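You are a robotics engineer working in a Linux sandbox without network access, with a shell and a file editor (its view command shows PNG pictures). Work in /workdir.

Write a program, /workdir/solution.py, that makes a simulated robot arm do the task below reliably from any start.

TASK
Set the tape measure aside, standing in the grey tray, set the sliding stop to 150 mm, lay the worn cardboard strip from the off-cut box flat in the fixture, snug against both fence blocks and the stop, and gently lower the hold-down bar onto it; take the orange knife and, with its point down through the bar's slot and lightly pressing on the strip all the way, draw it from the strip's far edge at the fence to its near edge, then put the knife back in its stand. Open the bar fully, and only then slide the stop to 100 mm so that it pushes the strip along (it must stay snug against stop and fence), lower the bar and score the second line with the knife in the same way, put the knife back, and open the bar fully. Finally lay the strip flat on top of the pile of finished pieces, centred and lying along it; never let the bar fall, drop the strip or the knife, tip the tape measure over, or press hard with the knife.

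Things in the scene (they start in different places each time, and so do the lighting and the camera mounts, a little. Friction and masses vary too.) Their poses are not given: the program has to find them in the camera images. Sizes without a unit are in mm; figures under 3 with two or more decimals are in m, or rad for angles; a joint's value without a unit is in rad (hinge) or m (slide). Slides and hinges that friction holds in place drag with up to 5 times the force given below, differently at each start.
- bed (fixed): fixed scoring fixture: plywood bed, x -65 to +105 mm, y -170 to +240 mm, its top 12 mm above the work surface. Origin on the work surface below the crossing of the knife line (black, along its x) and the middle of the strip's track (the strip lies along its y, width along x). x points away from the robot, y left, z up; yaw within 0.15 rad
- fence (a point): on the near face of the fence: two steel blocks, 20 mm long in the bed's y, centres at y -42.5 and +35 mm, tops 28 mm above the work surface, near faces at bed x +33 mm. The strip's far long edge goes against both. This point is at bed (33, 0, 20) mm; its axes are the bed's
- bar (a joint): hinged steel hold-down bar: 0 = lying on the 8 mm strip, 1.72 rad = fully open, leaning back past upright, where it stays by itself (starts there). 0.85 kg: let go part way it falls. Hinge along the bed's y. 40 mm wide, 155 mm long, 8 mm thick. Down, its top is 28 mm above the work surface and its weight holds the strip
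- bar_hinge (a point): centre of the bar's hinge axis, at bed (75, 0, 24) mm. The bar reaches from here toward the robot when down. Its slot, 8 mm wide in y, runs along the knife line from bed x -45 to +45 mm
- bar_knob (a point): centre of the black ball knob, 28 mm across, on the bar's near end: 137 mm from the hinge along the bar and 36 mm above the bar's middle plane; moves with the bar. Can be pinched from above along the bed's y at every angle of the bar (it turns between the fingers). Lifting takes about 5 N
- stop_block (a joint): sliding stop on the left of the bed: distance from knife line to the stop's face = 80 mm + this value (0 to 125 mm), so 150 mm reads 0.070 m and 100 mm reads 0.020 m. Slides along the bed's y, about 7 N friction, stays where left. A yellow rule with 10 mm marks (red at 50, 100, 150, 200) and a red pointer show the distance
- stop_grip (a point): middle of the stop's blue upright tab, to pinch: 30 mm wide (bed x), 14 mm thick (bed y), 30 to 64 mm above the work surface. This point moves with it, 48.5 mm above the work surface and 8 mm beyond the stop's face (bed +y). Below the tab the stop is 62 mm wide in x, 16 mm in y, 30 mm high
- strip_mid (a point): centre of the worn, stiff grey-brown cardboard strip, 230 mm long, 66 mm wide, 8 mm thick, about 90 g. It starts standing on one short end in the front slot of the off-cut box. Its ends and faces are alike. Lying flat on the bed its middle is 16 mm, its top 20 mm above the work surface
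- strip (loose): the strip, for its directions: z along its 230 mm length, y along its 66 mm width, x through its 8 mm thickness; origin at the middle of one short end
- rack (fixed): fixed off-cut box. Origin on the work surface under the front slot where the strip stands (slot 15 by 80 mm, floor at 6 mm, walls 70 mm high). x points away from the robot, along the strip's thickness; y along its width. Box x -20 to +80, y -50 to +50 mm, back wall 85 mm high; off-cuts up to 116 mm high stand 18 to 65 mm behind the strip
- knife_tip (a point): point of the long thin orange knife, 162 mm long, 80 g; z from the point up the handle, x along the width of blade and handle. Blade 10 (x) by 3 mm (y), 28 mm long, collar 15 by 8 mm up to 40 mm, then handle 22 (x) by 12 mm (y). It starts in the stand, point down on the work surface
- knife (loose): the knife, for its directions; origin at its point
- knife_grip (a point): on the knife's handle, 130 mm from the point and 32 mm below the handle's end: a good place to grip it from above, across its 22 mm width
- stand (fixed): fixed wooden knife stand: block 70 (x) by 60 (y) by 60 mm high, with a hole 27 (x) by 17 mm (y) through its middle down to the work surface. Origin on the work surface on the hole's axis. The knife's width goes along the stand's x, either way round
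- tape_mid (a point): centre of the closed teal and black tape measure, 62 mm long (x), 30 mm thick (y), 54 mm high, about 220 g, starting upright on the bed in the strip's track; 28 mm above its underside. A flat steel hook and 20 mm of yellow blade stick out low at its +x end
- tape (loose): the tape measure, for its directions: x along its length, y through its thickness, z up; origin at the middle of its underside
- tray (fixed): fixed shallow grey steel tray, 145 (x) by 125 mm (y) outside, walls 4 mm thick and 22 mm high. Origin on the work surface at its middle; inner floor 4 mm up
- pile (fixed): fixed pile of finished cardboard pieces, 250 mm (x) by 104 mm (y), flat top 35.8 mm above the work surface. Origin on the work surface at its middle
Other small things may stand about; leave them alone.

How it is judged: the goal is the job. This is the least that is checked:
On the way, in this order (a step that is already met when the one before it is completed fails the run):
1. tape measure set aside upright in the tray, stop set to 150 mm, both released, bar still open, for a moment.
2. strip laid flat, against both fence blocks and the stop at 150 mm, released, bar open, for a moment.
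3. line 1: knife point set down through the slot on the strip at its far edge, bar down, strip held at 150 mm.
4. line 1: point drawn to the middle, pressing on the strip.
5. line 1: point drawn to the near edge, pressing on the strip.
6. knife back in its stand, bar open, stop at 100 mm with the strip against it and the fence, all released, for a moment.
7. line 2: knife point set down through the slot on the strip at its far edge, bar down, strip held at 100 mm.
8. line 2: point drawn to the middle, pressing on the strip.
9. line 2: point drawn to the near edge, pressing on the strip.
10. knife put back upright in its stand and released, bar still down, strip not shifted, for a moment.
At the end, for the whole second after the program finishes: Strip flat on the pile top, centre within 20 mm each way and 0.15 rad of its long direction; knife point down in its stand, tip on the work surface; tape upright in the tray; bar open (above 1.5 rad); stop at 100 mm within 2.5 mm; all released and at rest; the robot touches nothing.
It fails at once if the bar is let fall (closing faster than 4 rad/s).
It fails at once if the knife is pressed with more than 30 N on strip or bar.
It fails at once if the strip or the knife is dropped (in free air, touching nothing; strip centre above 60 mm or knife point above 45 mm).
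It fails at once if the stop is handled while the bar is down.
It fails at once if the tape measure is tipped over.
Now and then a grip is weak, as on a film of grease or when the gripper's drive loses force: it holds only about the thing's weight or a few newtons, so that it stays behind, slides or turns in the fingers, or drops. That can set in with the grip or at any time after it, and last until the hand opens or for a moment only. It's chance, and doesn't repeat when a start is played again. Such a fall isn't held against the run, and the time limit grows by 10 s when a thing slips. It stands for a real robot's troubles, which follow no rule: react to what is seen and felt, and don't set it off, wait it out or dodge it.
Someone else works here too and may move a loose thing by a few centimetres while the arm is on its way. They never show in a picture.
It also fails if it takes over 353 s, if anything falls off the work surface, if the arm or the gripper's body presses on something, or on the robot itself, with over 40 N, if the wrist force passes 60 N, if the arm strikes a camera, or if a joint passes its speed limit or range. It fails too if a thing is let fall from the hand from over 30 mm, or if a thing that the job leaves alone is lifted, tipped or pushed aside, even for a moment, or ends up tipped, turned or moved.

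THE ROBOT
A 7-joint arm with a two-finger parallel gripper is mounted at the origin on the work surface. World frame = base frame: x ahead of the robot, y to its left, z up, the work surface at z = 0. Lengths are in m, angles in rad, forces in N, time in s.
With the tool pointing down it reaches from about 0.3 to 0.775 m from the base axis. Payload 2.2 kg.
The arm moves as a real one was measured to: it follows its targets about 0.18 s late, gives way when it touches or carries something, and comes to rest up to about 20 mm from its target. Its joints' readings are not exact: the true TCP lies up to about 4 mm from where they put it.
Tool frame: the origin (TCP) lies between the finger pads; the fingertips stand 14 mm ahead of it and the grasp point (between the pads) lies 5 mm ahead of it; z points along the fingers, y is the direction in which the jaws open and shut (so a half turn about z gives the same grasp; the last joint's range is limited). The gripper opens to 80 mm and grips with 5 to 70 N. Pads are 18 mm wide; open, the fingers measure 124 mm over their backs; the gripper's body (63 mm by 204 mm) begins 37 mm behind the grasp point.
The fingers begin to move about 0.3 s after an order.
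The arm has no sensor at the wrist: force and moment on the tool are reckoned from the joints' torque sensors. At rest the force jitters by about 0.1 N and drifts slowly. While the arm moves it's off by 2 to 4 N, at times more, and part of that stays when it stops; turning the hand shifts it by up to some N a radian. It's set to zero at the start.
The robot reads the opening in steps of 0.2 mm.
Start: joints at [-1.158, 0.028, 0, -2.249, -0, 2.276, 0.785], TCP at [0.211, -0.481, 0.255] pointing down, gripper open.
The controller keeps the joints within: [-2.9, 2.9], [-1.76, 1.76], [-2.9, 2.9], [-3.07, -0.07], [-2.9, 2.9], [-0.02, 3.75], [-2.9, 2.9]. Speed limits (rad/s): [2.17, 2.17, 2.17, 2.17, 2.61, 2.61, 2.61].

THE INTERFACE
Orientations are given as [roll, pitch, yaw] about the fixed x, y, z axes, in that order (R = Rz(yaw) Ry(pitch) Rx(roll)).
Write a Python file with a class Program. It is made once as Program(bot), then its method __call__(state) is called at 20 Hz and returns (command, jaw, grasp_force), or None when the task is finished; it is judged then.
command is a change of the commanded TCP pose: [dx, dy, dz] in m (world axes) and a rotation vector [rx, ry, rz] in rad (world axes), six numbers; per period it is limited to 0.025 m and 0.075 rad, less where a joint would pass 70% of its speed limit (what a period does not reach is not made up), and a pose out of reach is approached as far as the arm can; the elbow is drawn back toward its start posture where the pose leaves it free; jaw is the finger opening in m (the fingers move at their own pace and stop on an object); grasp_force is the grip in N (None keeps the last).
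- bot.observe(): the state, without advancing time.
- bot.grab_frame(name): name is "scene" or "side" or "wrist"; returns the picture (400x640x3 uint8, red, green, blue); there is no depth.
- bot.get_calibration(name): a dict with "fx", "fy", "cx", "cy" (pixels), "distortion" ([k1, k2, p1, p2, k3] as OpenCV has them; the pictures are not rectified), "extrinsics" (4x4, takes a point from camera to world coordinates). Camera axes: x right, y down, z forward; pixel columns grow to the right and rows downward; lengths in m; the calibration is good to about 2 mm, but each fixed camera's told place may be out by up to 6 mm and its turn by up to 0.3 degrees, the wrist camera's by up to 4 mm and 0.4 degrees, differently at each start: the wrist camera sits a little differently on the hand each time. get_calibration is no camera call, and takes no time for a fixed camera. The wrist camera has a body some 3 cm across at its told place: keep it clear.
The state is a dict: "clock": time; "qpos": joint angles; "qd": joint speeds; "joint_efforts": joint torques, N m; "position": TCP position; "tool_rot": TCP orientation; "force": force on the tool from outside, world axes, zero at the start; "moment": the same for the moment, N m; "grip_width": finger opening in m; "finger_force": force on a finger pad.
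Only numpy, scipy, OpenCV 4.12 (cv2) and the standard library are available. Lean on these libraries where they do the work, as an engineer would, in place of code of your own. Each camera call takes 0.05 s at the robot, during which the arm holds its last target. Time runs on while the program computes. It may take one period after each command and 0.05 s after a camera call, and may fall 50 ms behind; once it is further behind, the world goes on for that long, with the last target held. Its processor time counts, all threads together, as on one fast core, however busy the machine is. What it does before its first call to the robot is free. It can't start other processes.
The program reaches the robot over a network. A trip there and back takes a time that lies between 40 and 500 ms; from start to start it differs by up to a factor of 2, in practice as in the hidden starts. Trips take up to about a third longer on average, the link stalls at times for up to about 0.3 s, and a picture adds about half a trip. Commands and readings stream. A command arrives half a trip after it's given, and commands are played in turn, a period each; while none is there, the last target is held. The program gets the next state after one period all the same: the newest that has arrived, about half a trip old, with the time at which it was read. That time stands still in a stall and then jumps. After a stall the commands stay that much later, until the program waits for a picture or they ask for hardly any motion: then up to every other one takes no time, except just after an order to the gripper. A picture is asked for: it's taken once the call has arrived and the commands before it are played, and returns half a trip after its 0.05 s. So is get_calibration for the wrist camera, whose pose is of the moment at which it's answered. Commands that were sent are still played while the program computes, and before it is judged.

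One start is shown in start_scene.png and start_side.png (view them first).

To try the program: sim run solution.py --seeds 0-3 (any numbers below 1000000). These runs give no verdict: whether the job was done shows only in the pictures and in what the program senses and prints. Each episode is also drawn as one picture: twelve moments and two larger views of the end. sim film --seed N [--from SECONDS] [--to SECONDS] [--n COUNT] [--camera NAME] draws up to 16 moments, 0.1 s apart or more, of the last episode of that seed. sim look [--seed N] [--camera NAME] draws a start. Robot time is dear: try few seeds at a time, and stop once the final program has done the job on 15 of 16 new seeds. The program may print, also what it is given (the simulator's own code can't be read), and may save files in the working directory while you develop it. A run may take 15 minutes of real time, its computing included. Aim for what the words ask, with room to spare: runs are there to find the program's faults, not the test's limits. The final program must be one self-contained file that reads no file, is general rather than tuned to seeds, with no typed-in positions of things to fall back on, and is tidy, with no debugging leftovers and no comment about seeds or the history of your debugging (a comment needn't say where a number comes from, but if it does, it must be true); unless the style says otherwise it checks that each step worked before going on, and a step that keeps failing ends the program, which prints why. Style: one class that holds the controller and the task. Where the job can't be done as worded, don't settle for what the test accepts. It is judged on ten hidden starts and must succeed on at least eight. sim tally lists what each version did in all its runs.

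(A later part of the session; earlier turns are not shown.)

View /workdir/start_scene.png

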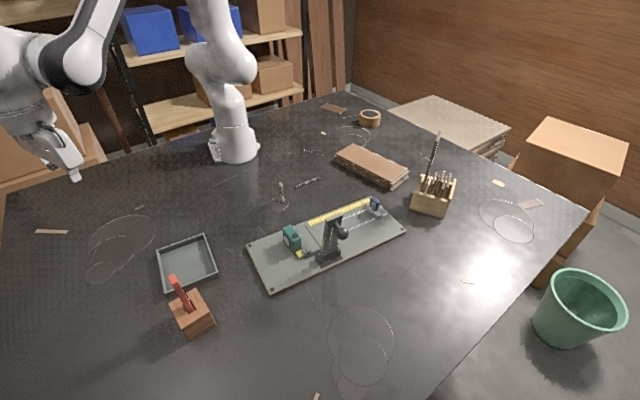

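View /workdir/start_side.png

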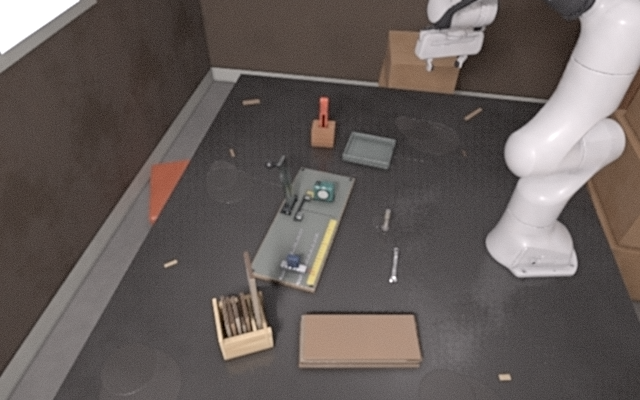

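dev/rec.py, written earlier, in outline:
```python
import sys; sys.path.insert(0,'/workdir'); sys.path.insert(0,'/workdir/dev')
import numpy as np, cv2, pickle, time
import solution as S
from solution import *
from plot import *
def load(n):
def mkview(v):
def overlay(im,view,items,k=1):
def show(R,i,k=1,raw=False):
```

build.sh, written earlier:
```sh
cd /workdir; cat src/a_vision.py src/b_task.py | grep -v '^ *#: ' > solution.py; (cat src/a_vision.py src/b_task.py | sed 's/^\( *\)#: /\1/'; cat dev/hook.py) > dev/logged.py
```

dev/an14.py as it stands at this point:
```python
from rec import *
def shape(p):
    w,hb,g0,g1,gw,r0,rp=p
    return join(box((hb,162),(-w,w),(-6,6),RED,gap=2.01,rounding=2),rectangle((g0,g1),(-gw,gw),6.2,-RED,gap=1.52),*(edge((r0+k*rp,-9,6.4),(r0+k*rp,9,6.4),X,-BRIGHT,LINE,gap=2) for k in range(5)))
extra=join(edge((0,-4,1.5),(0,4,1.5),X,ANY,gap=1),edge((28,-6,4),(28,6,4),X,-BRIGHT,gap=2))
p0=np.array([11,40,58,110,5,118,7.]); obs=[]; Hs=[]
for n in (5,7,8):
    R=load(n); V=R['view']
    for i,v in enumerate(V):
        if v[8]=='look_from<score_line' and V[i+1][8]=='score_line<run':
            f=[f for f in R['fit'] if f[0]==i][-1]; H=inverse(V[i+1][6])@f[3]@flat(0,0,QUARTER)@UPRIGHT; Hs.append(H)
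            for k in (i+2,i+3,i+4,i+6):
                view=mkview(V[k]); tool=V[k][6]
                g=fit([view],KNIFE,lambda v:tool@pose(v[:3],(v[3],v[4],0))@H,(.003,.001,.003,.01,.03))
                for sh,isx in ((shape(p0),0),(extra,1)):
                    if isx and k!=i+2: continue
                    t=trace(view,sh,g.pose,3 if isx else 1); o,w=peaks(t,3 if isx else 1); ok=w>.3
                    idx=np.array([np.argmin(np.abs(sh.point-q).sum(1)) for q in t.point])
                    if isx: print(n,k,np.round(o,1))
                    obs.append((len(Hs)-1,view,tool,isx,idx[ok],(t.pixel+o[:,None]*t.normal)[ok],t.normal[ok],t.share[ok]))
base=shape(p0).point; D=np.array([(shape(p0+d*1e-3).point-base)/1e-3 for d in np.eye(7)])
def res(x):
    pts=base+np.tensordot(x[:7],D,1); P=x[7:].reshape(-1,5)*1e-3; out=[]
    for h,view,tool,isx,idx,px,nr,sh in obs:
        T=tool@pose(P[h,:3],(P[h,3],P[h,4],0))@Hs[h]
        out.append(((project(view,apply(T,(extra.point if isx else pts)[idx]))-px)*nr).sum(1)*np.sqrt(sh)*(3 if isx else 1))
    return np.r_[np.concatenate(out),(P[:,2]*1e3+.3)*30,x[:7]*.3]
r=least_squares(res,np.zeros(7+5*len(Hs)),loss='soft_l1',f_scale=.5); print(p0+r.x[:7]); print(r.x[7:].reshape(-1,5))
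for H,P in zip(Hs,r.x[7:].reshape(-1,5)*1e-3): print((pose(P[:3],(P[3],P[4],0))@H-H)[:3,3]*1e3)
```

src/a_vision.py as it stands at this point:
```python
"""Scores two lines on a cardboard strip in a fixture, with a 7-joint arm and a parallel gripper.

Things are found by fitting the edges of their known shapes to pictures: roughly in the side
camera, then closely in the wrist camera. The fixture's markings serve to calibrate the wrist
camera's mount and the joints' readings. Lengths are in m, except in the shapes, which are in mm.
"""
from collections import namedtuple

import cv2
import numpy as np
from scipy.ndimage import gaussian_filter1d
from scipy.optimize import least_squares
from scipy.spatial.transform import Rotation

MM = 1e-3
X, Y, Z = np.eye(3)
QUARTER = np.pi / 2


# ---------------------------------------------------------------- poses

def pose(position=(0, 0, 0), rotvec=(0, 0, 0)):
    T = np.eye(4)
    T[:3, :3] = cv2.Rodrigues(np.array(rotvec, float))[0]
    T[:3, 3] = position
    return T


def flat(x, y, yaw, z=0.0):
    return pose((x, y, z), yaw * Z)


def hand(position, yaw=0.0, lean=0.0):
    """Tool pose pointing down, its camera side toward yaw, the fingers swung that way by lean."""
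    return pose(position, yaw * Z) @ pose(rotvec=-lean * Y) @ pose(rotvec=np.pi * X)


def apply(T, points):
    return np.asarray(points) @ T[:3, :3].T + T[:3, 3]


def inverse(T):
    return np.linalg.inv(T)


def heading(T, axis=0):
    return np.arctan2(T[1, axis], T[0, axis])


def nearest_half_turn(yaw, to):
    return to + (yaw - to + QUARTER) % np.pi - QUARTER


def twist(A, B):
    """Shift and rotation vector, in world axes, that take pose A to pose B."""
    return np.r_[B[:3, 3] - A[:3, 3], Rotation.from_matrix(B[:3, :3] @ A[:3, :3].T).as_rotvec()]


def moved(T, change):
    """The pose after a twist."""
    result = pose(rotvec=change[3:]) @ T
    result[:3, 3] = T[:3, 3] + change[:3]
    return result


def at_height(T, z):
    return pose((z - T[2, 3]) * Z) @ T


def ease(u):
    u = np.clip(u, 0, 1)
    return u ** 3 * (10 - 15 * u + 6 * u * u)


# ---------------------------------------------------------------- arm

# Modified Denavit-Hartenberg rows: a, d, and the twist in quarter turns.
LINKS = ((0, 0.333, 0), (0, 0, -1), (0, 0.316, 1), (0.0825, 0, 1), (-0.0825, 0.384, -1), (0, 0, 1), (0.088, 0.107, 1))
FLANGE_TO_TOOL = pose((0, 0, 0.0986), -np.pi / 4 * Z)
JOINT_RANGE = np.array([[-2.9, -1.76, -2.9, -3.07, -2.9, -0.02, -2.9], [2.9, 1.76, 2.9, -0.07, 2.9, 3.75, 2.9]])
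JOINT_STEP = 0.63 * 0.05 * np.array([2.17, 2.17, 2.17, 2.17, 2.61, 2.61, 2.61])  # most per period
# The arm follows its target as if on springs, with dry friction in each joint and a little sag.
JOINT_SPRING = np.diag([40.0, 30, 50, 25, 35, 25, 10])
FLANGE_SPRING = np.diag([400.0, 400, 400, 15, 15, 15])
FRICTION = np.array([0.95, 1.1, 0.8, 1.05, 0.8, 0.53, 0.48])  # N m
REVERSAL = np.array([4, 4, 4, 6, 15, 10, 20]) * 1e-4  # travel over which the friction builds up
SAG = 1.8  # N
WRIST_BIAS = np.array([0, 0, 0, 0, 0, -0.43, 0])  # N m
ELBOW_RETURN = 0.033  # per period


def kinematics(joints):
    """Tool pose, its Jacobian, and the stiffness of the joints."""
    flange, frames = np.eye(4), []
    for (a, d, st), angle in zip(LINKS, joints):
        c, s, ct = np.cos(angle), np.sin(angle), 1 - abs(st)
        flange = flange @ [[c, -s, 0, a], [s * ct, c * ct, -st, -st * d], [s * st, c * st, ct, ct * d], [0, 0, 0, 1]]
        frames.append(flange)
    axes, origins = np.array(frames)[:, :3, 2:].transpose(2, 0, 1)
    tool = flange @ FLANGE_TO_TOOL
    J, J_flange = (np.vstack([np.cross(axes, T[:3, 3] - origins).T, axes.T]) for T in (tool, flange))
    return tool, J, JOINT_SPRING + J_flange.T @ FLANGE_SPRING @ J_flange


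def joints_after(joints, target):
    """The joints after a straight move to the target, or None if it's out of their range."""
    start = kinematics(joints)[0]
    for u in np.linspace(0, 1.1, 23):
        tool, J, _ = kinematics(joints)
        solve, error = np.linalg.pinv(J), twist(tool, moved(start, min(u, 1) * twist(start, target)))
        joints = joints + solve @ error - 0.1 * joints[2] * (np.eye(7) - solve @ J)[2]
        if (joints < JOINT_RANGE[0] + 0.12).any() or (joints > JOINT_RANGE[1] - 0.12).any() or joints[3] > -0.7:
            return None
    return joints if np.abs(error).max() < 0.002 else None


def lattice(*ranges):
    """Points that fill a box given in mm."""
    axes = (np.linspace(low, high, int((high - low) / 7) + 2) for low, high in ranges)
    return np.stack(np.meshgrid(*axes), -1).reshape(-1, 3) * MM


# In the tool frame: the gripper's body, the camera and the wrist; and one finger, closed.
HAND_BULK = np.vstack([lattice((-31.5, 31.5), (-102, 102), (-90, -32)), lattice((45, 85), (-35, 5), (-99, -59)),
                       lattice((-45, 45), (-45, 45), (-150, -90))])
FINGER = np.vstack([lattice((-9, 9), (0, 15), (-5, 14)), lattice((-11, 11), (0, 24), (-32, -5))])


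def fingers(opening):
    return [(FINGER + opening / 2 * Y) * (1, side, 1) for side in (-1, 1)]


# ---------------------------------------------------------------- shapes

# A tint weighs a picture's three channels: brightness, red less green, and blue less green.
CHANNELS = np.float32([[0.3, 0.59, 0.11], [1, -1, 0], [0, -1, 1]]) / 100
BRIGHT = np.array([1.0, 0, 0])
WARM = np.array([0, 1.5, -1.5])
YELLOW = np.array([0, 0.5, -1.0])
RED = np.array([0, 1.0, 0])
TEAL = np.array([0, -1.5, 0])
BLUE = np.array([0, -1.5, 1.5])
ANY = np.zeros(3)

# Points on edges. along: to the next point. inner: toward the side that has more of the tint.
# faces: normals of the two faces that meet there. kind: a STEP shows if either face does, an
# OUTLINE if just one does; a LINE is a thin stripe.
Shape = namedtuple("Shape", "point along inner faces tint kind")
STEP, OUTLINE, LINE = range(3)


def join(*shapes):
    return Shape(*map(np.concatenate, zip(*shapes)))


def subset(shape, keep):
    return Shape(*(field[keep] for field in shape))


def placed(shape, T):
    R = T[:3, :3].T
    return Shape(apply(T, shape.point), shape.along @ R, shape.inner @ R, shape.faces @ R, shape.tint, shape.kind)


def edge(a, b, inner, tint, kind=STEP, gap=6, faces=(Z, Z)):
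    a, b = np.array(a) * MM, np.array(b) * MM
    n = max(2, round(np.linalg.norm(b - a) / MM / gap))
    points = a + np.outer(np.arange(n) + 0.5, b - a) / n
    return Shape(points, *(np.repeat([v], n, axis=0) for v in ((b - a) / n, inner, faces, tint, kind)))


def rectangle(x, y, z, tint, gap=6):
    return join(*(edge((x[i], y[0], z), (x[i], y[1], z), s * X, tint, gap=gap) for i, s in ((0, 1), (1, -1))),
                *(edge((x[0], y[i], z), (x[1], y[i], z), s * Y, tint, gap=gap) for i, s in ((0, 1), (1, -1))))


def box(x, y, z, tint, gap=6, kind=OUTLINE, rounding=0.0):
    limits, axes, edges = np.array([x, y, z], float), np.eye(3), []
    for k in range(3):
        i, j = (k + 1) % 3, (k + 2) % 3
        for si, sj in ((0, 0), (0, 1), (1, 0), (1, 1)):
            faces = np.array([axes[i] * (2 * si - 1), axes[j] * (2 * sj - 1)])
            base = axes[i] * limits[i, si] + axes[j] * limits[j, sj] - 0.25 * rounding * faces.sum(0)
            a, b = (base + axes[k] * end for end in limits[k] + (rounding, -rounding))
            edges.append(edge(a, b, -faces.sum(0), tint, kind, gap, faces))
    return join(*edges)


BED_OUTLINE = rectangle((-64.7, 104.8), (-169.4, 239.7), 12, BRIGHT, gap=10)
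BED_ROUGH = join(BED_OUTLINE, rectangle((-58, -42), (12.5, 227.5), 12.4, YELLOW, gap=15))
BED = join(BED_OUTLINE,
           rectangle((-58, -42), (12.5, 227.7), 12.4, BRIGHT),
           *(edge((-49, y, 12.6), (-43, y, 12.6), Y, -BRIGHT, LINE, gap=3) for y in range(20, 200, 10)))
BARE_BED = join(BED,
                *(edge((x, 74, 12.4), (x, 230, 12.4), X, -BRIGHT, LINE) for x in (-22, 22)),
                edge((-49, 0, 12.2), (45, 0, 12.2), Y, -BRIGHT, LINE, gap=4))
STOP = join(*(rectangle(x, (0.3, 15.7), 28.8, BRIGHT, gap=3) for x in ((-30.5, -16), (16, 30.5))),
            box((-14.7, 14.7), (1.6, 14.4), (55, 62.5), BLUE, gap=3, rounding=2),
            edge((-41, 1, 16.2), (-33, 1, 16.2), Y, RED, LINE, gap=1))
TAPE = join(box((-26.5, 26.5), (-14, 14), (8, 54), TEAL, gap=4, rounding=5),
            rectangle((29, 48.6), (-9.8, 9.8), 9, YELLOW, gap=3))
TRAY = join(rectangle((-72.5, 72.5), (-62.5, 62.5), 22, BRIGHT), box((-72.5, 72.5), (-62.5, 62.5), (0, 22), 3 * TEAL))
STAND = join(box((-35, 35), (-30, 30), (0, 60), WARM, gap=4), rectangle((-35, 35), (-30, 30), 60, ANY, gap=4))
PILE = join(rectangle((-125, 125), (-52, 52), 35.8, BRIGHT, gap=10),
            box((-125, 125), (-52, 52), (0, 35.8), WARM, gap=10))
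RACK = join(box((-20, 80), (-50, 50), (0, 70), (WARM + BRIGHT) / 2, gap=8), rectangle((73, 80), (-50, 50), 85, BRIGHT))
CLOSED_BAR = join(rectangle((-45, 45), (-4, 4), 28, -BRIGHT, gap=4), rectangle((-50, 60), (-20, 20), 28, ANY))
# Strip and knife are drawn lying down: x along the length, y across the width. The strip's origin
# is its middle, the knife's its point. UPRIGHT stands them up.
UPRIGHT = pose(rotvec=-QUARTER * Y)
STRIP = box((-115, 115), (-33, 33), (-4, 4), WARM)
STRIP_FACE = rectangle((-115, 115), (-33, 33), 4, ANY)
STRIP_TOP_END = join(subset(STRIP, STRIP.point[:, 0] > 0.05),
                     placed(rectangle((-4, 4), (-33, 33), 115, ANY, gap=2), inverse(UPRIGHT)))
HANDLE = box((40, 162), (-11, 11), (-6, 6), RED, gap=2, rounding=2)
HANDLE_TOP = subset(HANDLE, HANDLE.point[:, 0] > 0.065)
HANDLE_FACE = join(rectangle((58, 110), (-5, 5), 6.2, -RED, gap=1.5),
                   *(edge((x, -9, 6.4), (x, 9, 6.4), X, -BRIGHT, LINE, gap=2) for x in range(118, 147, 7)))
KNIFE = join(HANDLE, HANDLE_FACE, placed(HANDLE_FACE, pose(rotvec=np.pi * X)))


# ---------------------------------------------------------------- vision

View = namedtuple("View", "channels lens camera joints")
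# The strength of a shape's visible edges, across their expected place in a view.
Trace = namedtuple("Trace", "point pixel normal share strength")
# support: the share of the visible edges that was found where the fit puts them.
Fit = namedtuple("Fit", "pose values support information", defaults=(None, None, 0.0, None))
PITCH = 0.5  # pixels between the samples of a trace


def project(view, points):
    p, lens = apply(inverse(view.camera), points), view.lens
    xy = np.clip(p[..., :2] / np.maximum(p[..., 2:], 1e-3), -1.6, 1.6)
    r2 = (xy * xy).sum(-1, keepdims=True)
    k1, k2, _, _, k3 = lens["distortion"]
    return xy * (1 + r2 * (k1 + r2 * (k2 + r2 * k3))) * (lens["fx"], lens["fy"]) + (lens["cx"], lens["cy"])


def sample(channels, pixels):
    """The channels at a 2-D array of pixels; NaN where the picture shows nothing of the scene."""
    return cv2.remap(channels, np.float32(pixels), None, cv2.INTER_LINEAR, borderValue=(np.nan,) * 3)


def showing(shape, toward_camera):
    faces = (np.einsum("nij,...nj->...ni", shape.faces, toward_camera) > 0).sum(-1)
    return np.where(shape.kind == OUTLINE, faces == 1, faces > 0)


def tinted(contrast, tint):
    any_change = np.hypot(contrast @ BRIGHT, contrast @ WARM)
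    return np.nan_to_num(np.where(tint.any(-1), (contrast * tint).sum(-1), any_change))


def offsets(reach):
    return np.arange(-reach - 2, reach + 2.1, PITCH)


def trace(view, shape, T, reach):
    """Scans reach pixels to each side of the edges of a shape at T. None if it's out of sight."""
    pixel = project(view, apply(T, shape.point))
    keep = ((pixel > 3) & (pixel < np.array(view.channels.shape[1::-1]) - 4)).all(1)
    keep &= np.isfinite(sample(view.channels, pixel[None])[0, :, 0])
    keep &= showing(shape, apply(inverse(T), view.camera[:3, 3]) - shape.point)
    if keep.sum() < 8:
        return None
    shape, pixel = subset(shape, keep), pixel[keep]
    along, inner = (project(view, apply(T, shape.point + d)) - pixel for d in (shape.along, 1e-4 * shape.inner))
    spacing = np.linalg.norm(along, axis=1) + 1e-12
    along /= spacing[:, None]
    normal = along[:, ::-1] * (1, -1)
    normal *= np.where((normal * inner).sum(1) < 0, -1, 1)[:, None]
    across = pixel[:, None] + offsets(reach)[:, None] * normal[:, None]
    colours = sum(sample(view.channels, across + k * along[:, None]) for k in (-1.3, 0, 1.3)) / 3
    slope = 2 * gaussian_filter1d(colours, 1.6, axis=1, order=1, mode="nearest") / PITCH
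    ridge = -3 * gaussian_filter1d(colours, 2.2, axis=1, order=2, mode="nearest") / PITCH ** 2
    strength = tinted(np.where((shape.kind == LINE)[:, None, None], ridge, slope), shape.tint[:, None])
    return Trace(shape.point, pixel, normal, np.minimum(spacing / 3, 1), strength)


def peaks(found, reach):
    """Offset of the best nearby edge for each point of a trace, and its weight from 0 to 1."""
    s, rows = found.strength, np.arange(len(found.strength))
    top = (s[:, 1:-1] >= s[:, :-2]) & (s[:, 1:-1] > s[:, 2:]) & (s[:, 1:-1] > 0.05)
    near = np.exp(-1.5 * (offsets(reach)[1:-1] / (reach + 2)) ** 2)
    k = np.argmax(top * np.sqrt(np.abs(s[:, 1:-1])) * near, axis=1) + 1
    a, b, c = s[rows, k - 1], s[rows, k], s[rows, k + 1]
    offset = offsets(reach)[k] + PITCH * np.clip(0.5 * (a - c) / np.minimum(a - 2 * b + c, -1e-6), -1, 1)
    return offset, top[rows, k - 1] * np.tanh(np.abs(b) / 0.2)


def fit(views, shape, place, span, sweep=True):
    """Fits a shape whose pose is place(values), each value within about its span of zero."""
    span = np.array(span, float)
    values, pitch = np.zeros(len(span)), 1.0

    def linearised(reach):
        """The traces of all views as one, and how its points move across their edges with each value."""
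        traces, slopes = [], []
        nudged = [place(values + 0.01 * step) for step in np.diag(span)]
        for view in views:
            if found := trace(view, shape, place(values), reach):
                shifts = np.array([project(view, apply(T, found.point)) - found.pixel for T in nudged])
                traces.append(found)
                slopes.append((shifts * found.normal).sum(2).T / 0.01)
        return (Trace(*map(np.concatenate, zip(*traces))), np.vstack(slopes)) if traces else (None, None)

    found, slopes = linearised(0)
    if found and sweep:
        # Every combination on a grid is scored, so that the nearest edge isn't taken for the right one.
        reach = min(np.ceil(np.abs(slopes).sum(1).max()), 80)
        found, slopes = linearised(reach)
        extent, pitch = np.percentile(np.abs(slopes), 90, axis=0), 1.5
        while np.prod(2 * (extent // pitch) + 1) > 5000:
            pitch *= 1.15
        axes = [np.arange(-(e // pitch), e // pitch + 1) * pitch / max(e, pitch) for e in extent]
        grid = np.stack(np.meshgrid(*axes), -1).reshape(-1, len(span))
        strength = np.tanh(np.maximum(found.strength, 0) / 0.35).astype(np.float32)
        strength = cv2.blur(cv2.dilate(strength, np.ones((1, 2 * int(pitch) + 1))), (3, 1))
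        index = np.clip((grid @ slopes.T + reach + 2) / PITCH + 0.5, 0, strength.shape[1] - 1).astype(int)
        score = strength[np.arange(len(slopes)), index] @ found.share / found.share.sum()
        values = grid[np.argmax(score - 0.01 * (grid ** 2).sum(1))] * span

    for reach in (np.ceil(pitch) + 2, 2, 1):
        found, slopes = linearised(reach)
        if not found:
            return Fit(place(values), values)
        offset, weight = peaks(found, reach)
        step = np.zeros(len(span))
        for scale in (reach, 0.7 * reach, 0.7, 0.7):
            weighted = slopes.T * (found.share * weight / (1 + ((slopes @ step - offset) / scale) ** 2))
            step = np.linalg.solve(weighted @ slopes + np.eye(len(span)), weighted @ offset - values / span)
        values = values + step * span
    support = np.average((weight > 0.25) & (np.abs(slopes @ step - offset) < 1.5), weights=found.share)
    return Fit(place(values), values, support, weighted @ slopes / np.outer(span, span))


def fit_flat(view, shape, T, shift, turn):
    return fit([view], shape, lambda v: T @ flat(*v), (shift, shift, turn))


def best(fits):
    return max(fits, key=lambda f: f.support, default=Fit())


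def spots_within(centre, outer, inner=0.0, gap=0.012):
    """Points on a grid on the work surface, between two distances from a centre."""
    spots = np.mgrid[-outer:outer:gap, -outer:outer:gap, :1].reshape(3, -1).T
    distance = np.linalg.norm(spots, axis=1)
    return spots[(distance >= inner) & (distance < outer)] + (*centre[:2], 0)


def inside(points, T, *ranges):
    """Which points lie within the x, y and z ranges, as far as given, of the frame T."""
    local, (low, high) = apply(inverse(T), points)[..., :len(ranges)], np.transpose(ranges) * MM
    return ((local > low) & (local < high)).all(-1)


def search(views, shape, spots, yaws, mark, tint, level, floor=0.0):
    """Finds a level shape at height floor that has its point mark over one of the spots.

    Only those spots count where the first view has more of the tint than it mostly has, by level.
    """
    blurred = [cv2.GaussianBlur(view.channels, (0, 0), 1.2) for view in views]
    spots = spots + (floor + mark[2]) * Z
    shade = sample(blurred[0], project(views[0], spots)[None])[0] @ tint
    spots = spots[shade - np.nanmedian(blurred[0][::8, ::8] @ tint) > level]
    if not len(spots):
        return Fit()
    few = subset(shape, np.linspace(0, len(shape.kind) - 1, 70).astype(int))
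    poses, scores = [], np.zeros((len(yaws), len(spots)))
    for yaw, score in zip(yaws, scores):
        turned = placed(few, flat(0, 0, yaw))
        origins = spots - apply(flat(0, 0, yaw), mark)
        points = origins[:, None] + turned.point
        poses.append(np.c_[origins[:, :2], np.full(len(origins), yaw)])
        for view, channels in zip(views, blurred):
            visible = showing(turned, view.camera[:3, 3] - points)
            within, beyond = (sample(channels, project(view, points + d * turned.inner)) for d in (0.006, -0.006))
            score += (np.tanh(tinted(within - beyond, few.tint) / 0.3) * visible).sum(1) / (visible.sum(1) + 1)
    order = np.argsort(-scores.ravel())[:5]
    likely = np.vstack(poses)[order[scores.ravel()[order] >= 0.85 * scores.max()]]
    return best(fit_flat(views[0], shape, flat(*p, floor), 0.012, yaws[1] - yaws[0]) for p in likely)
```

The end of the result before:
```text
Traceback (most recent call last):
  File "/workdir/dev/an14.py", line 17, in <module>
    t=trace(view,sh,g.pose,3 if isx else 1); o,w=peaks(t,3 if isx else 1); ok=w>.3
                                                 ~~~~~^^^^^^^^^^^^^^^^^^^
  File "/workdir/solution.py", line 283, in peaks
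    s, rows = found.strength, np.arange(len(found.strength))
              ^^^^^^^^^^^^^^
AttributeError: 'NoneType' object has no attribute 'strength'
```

```bash
cd /workdir; sed -i 's/X,ANY,gap=1),edge((28,-6,4),(28,6,4),X,-BRIGHT,gap=2))/X,ANY,gap=1),edge((28,-6,4),(28,6,4),X,-BRIGHT,gap=2)); extra=join(extra,placed(extra,pose(rotvec=np.pi*X)))/; s/; o,w=peaks(t,3 if isx else 1); ok=w>.3/\n                    if t is None: print("none",n,k,isx); continue\n                    o,w=peaks(t,3 if isx else 1); ok=w>.3/' dev/an14.py; python3 dev/an14.py
```

```text
5 22 [0.4 0.4 0.4 0.3 0.3 0.2 0.2 0.1 0.9 0.8 0.7 0.5 0.5 0.3]
5 35 [0.3 0.3 0.3 0.3 0.3 0.1 0.1 0.1 0.8 0.7 0.7 0.6 0.6 0.3]
7 22 [0.3 0.3 0.3 0.3 0.4 0.5 0.5 0.5 0.5 0.6 0.5 0.5 0.6 0.6]
7 35 [0.2 0.2 0.3 0.3 0.3 0.3 0.3 0.3 0.7 0.8 0.9 1.  1.  0.7]
8 23 [-0.9 -0.9 -0.8 -0.8 -0.8 -0.8 -0.7 -0.7 -0.3 -0.2 -0.3 -0.2 -0.2 -0.4]
8 36 [1.2 1.2 1.2 1.2 1.2 1.2 1.2 1.2 1.1 1.2 1.3 1.2 1.3 1. ]
[ 10.776  38.563  58.    110.      5.    118.      7.   ]
[[-1.68   0.603 -0.302  5.569 16.38 ]
 [-1.434  0.683 -0.302  2.4   17.461]
 [-1.652  0.866 -0.298  5.388 11.145]
 [-1.987  1.023 -0.299  7.639  0.253]
 [-1.773  0.091 -0.3    2.45  12.613]
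 [-1.645 -0.693 -0.299  0.397  0.853]]
[ 0.522 -0.146 -0.389]
[ 0.915  0.361 -0.416]
[-0.154  0.142 -0.234]
[-1.953 -0.002 -0.303]
[-0.074 -0.239 -0.21 ]
[-1.53  -0.747 -0.291]
```

```bash
cd /workdir; sed -i 's/    return join(box((hb,162)/    return placed(join(box((hb,162)/; s/for k in range(5)))$/for k in range(5))),pose(rotvec=np.pi*X))/' dev/an14.py; python3 dev/an14.py | tail -13
```

```text
[ 10.732  38.717  57.419 108.191   5.059 116.336   6.995]
[[-1.481  0.615 -0.304  5.965 14.896]
 [-1.386  0.713 -0.306  3.107 17.344]
 [-1.163  0.824 -0.294  4.668  6.658]
 [-1.215  0.838 -0.295  5.475 -6.458]
 [-1.331  0.001 -0.301  1.302  8.824]
 [-1.865 -0.49  -0.301  2.508  2.81 ]]
[ 0.522 -0.187 -0.381]
[ 0.947  0.295 -0.42 ]
[-0.268  0.197 -0.254]
[-2.082  0.103 -0.36 ]
[-0.143 -0.174 -0.235]
[-1.487 -0.827 -0.275]
```

```bash
cd /workdir; sed -i 's/(P\[:,2\]\*1e3+.3)\*30,/(P[:,2]*1e3+.3)*30,P[:,0]*1e3*8,/' dev/an14.py; python3 dev/an14.py | tail -13
```

```text
[ 10.62   39.514  58.643 109.931   4.994 118.108   6.95 ]
[[ -0.096   0.246  -0.304   2.825   3.141]
 [ -0.004   0.345  -0.304  -0.01    5.77 ]
 [ -0.065   0.514  -0.297   2.126  -2.464]
 [ -0.166   0.526  -0.298   3.025 -14.752]
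 [ -0.147  -0.351  -0.303  -1.704  -0.937]
 [ -0.702  -0.832  -0.303  -0.318  -6.471]]
[ 0.327 -0.134 -0.318]
[ 0.772  0.346 -0.337]
[-0.396  0.228 -0.315]
[-2.144  0.12  -0.449]
[-0.273 -0.121 -0.311]
[-1.571 -0.789 -0.361]
```

```bash
cd /workdir; sed -i 's/HANDLE = box((40, 162), (-11, 11), (-6, 6)/HANDLE = box((39.5, 162), (-10.65, 10.65), (-6, 6)/; s/rectangle((58, 110), (-5, 5), 6.2/rectangle((58.6, 110), (-5, 5), 6.2/' src/a_vision.py; sh dev/build.sh; sim run dev/logged.py --seeds 1,5,6,7
```

```text
seed 1: ran (258.08 s, 3.33 s of it while the program computed)
  peaks (forces smoothed over 0.04 s; joint_speed as a share of its limit): {'wrist_N': 25.1, 'joint_speed': 0.63}
  printed:
    LOG /workdir/data/r9.pkl
    WEAK 26.5 26.3 30.0 ['set_tape_aside', 'touch']
    firm 26.6 50.0 29.7 ['set_tape_aside', 'touch']
     31 s  Tape measure stands in the tray, 1 mm from its middle.
     52 s  Stop at 150.4 mm, moved with 13 N.
    117 s  Trouble in snug_strip: the strip won't lie snug.
    164 s  Trouble in snug_strip: the strip won't lie snug.
    210 s  Trouble in snug_strip: the strip won't lie snug.
    257 s  Trouble in snug_strip: the strip won't lie snug.
    257 s  Giving up: snug_strip keeps failing.
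    survey@0 calibrate@0 set_tape_aside@15 feel_bed@31 set_stop@35 lay_strip@52 snug_strip@71 back_off@117 snug_strip@121 back_off@164 snug_strip@168 back_off@210 snug_strip@214 end@257
    errors [  3.244  -0.191   5.868  -1.108   2.667   0.953  25.891  -2.317 -46.736   2.701  -2.075   0.879   2.603   4.115  -0.292]
seed 5: ran (259.53 s, 3.55 s of it while the program computed)
  peaks (forces smoothed over 0.04 s; joint_speed as a share of its limit): {'wrist_N': 24.83, 'joint_speed': 0.63}
  printed:
    LOG /workdir/data/r12.pkl
     31 s  Tape measure stands in the tray, 1 mm from its middle.
     51 s  Stop at 150.5 mm, moved with 13 N.
    118 s  Trouble in snug_strip: the strip won't lie snug.
    164 s  Trouble in snug_strip: the strip won't lie snug.
    211 s  Trouble in snug_strip: the strip won't lie snug.
    258 s  Trouble in snug_strip: the strip won't lie snug.
    258 s  Giving up: snug_strip keeps failing.
    survey@0 calibrate@0 set_tape_aside@16 feel_bed@31 set_stop@35 lay_strip@51 snug_strip@70 back_off@118 snug_strip@122 back_off@164 snug_strip@168 back_off@211 snug_strip@216 end@258
    errors [  1.281  -2.865   2.12   -1.787   1.665   0.344  25.452  -2.36  -51.585  -0.688   2.494   0.516   1.575   1.848   0.098]
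seed 6: ran (266.43 s, 3.52 s of it while the program computed)
  peaks (forces smoothed over 0.04 s; joint_speed as a share of its limit): {'wrist_N': 25.06, 'joint_speed': 0.63}
  printed:
    LOG /workdir/data/r11.pkl
     33 s  Tape measure stands in the tray, 1 mm from its middle.
     54 s  Stop at 150.7 mm, moved with 13 N.
    WEAK 69.8 19.3 65.8 ['lay_strip', 'follow']
    firm 72.3 19.4 65.8 ['lay_strip', 'release']
    122 s  Trouble in snug_strip: the strip won't lie snug.
    169 s  Trouble in snug_strip: the strip won't lie snug.
    217 s  Trouble in snug_strip: the strip won't lie snug.
    265 s  Trouble in snug_strip: the strip won't lie snug.
    265 s  Giving up: snug_strip keeps failing.
    survey@0 calibrate@0 set_tape_aside@16 feel_bed@33 set_stop@37 lay_strip@54 snug_strip@73 back_off@122 snug_strip@126 back_off@169 snug_strip@173 back_off@217 snug_strip@221 end@265
    errors [  1.804   0.442   6.843  -2.261   3.065  -1.055  25.818  -1.324 -47.839  -1.29   -1.433   3.587   2.543   4.648   1.045]
seed 7: ran (259.35 s, 3.34 s of it while the program computed)
  peaks (forces smoothed over 0.04 s; joint_speed as a share of its limit): {'wrist_N': 24.87, 'joint_speed': 0.64}
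  printed:
    LOG /workdir/data/r10.pkl
     33 s  Tape measure stands in the tray, 2 mm from its middle.
     50 s  Stop at 149.0 mm, moved with 12 N.
    117 s  Trouble in snug_strip: the strip won't lie snug.
    164 s  Trouble in snug_strip: the strip won't lie snug.
    211 s  Trouble in snug_strip: the strip won't lie snug.
    258 s  Trouble in snug_strip: the strip won't lie snug.
    258 s  Giving up: snug_strip keeps failing.
    survey@0 calibrate@0 set_tape_aside@16 feel_bed@32 set_stop@36 lay_strip@50 snug_strip@69 back_off@117 snug_strip@121 back_off@164 snug_strip@168 back_off@211 snug_strip@215 end@258
    errors [ -0.484  -8.051   2.233  -2.66    1.731  -1.64   25.728  -1.519 -44.366   1.359  -0.462   2.049   5.131   2.335  -0.341]
seed 1 drawn, picture: /workdir/pics/film_31_1.png
seed 5 drawn, picture: /workdir/pics/film_31_5.png
seed 6 drawn, picture: /workdir/pics/film_31_6.png
seed 7 drawn, picture: /workdir/pics/film_31_7.png
4 run
```

```bash
cd /workdir; python3 dev/rec.py 9 l | sed -n 12,22p; python3 dev/rec.py 9 14:20; python3 dev/rec.py 9 m 68 98
```

View /workdir/pics/a.png

View /workdir/pics/b.png

```text
11 38.0 look_from<read_stop
12 52.3 look_from<read_stop
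13 55.6 look_from<find_standing_strip
14 72.7 look_from<find_lying_strip
15 84.4 look_from<find_lying_strip
16 96.0 look_from<find_lying_strip
17 107.6 look_from<find_lying_strip
18 123.7 look_from<find_lying_strip
19 130.4 look_from<find_lying_strip
20 142.1 look_from<find_lying_strip
21 153.8 look_from<find_lying_strip
```

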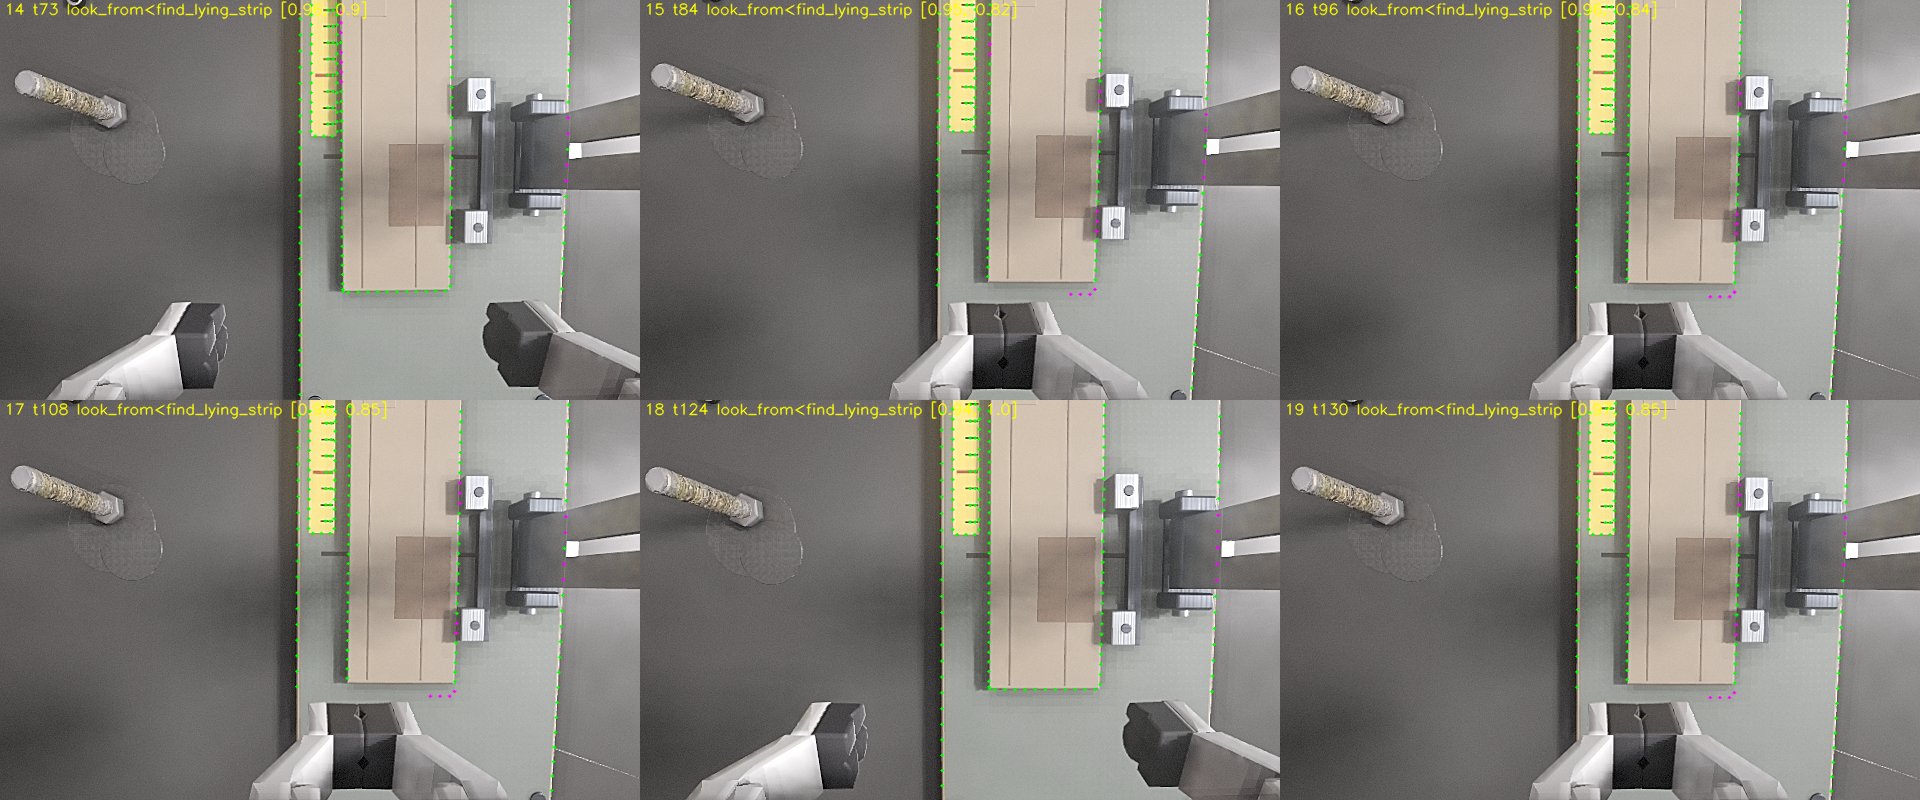

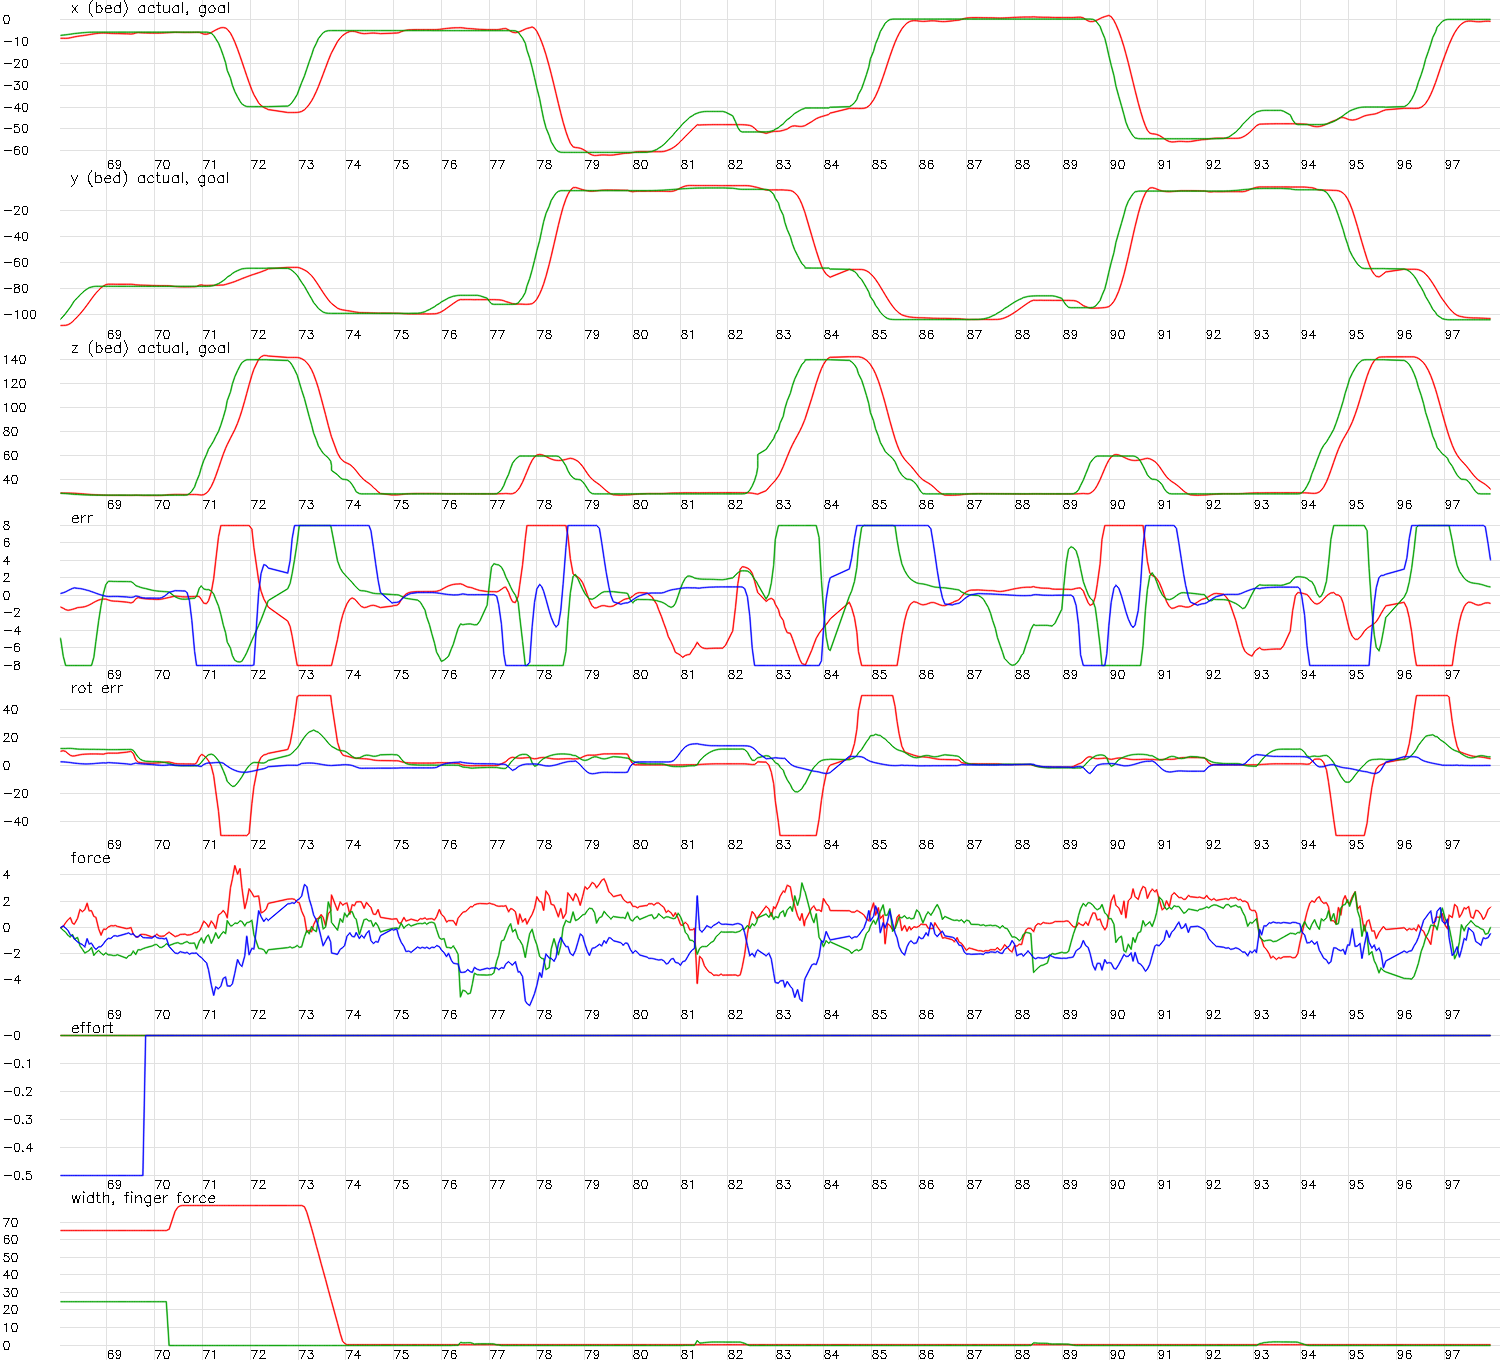

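```bash
cd /workdir; python3 dev/rec.py 9 m 15 70; python3 - <<'E'
import sys; sys.path.insert(0,'/workdir/dev')
from rec import *
for n in (9,10,11,12):
    R=load(n); F=np.array([x[0]['force'] for x in R['tick']]); from scipy.ndimage import median_filter
    d=np.linalg.norm(F-median_filter(F,(61,1)),axis=1)
    print([(round(R['tick'][i][0]['clock'],1),round(d[i]),R['tick'][i][7][:3]) for i in np.argsort(-d)[:4]])
E
```

View /workdir/pics/b.png

```text
[(211.9, 13, ['back_off', 'release', 'set_jaw']), (165.2, 13, ['back_off', 'release', 'set_jaw']), (211.8, 12, ['back_off', 'release', 'set_jaw']), (212.2, 12, ['back_off', 'move', 'follow'])]
[(28.8, 16, ['set_tape_aside', 'touch']), (118.3, 13, ['back_off', 'release', 'set_jaw']), (212.6, 12, ['back_off', 'release', 'set_jaw']), (165.3, 12, ['back_off', 'release', 'set_jaw'])]
[(170.6, 13, ['back_off', 'release', 'set_jaw']), (123.4, 12, ['back_off', 'release', 'set_jaw']), (170.6, 12, ['back_off', 'release', 'set_jaw']), (29.1, 12, ['set_tape_aside', 'touch'])]
[(35.1, 24, ['feel_bed', 'touch']), (213.0, 13, ['back_off', 'release', 'set_jaw']), (119.2, 13, ['back_off', 'release', 'set_jaw']), (119.5, 12, ['back_off', 'move', 'follow'])]
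```

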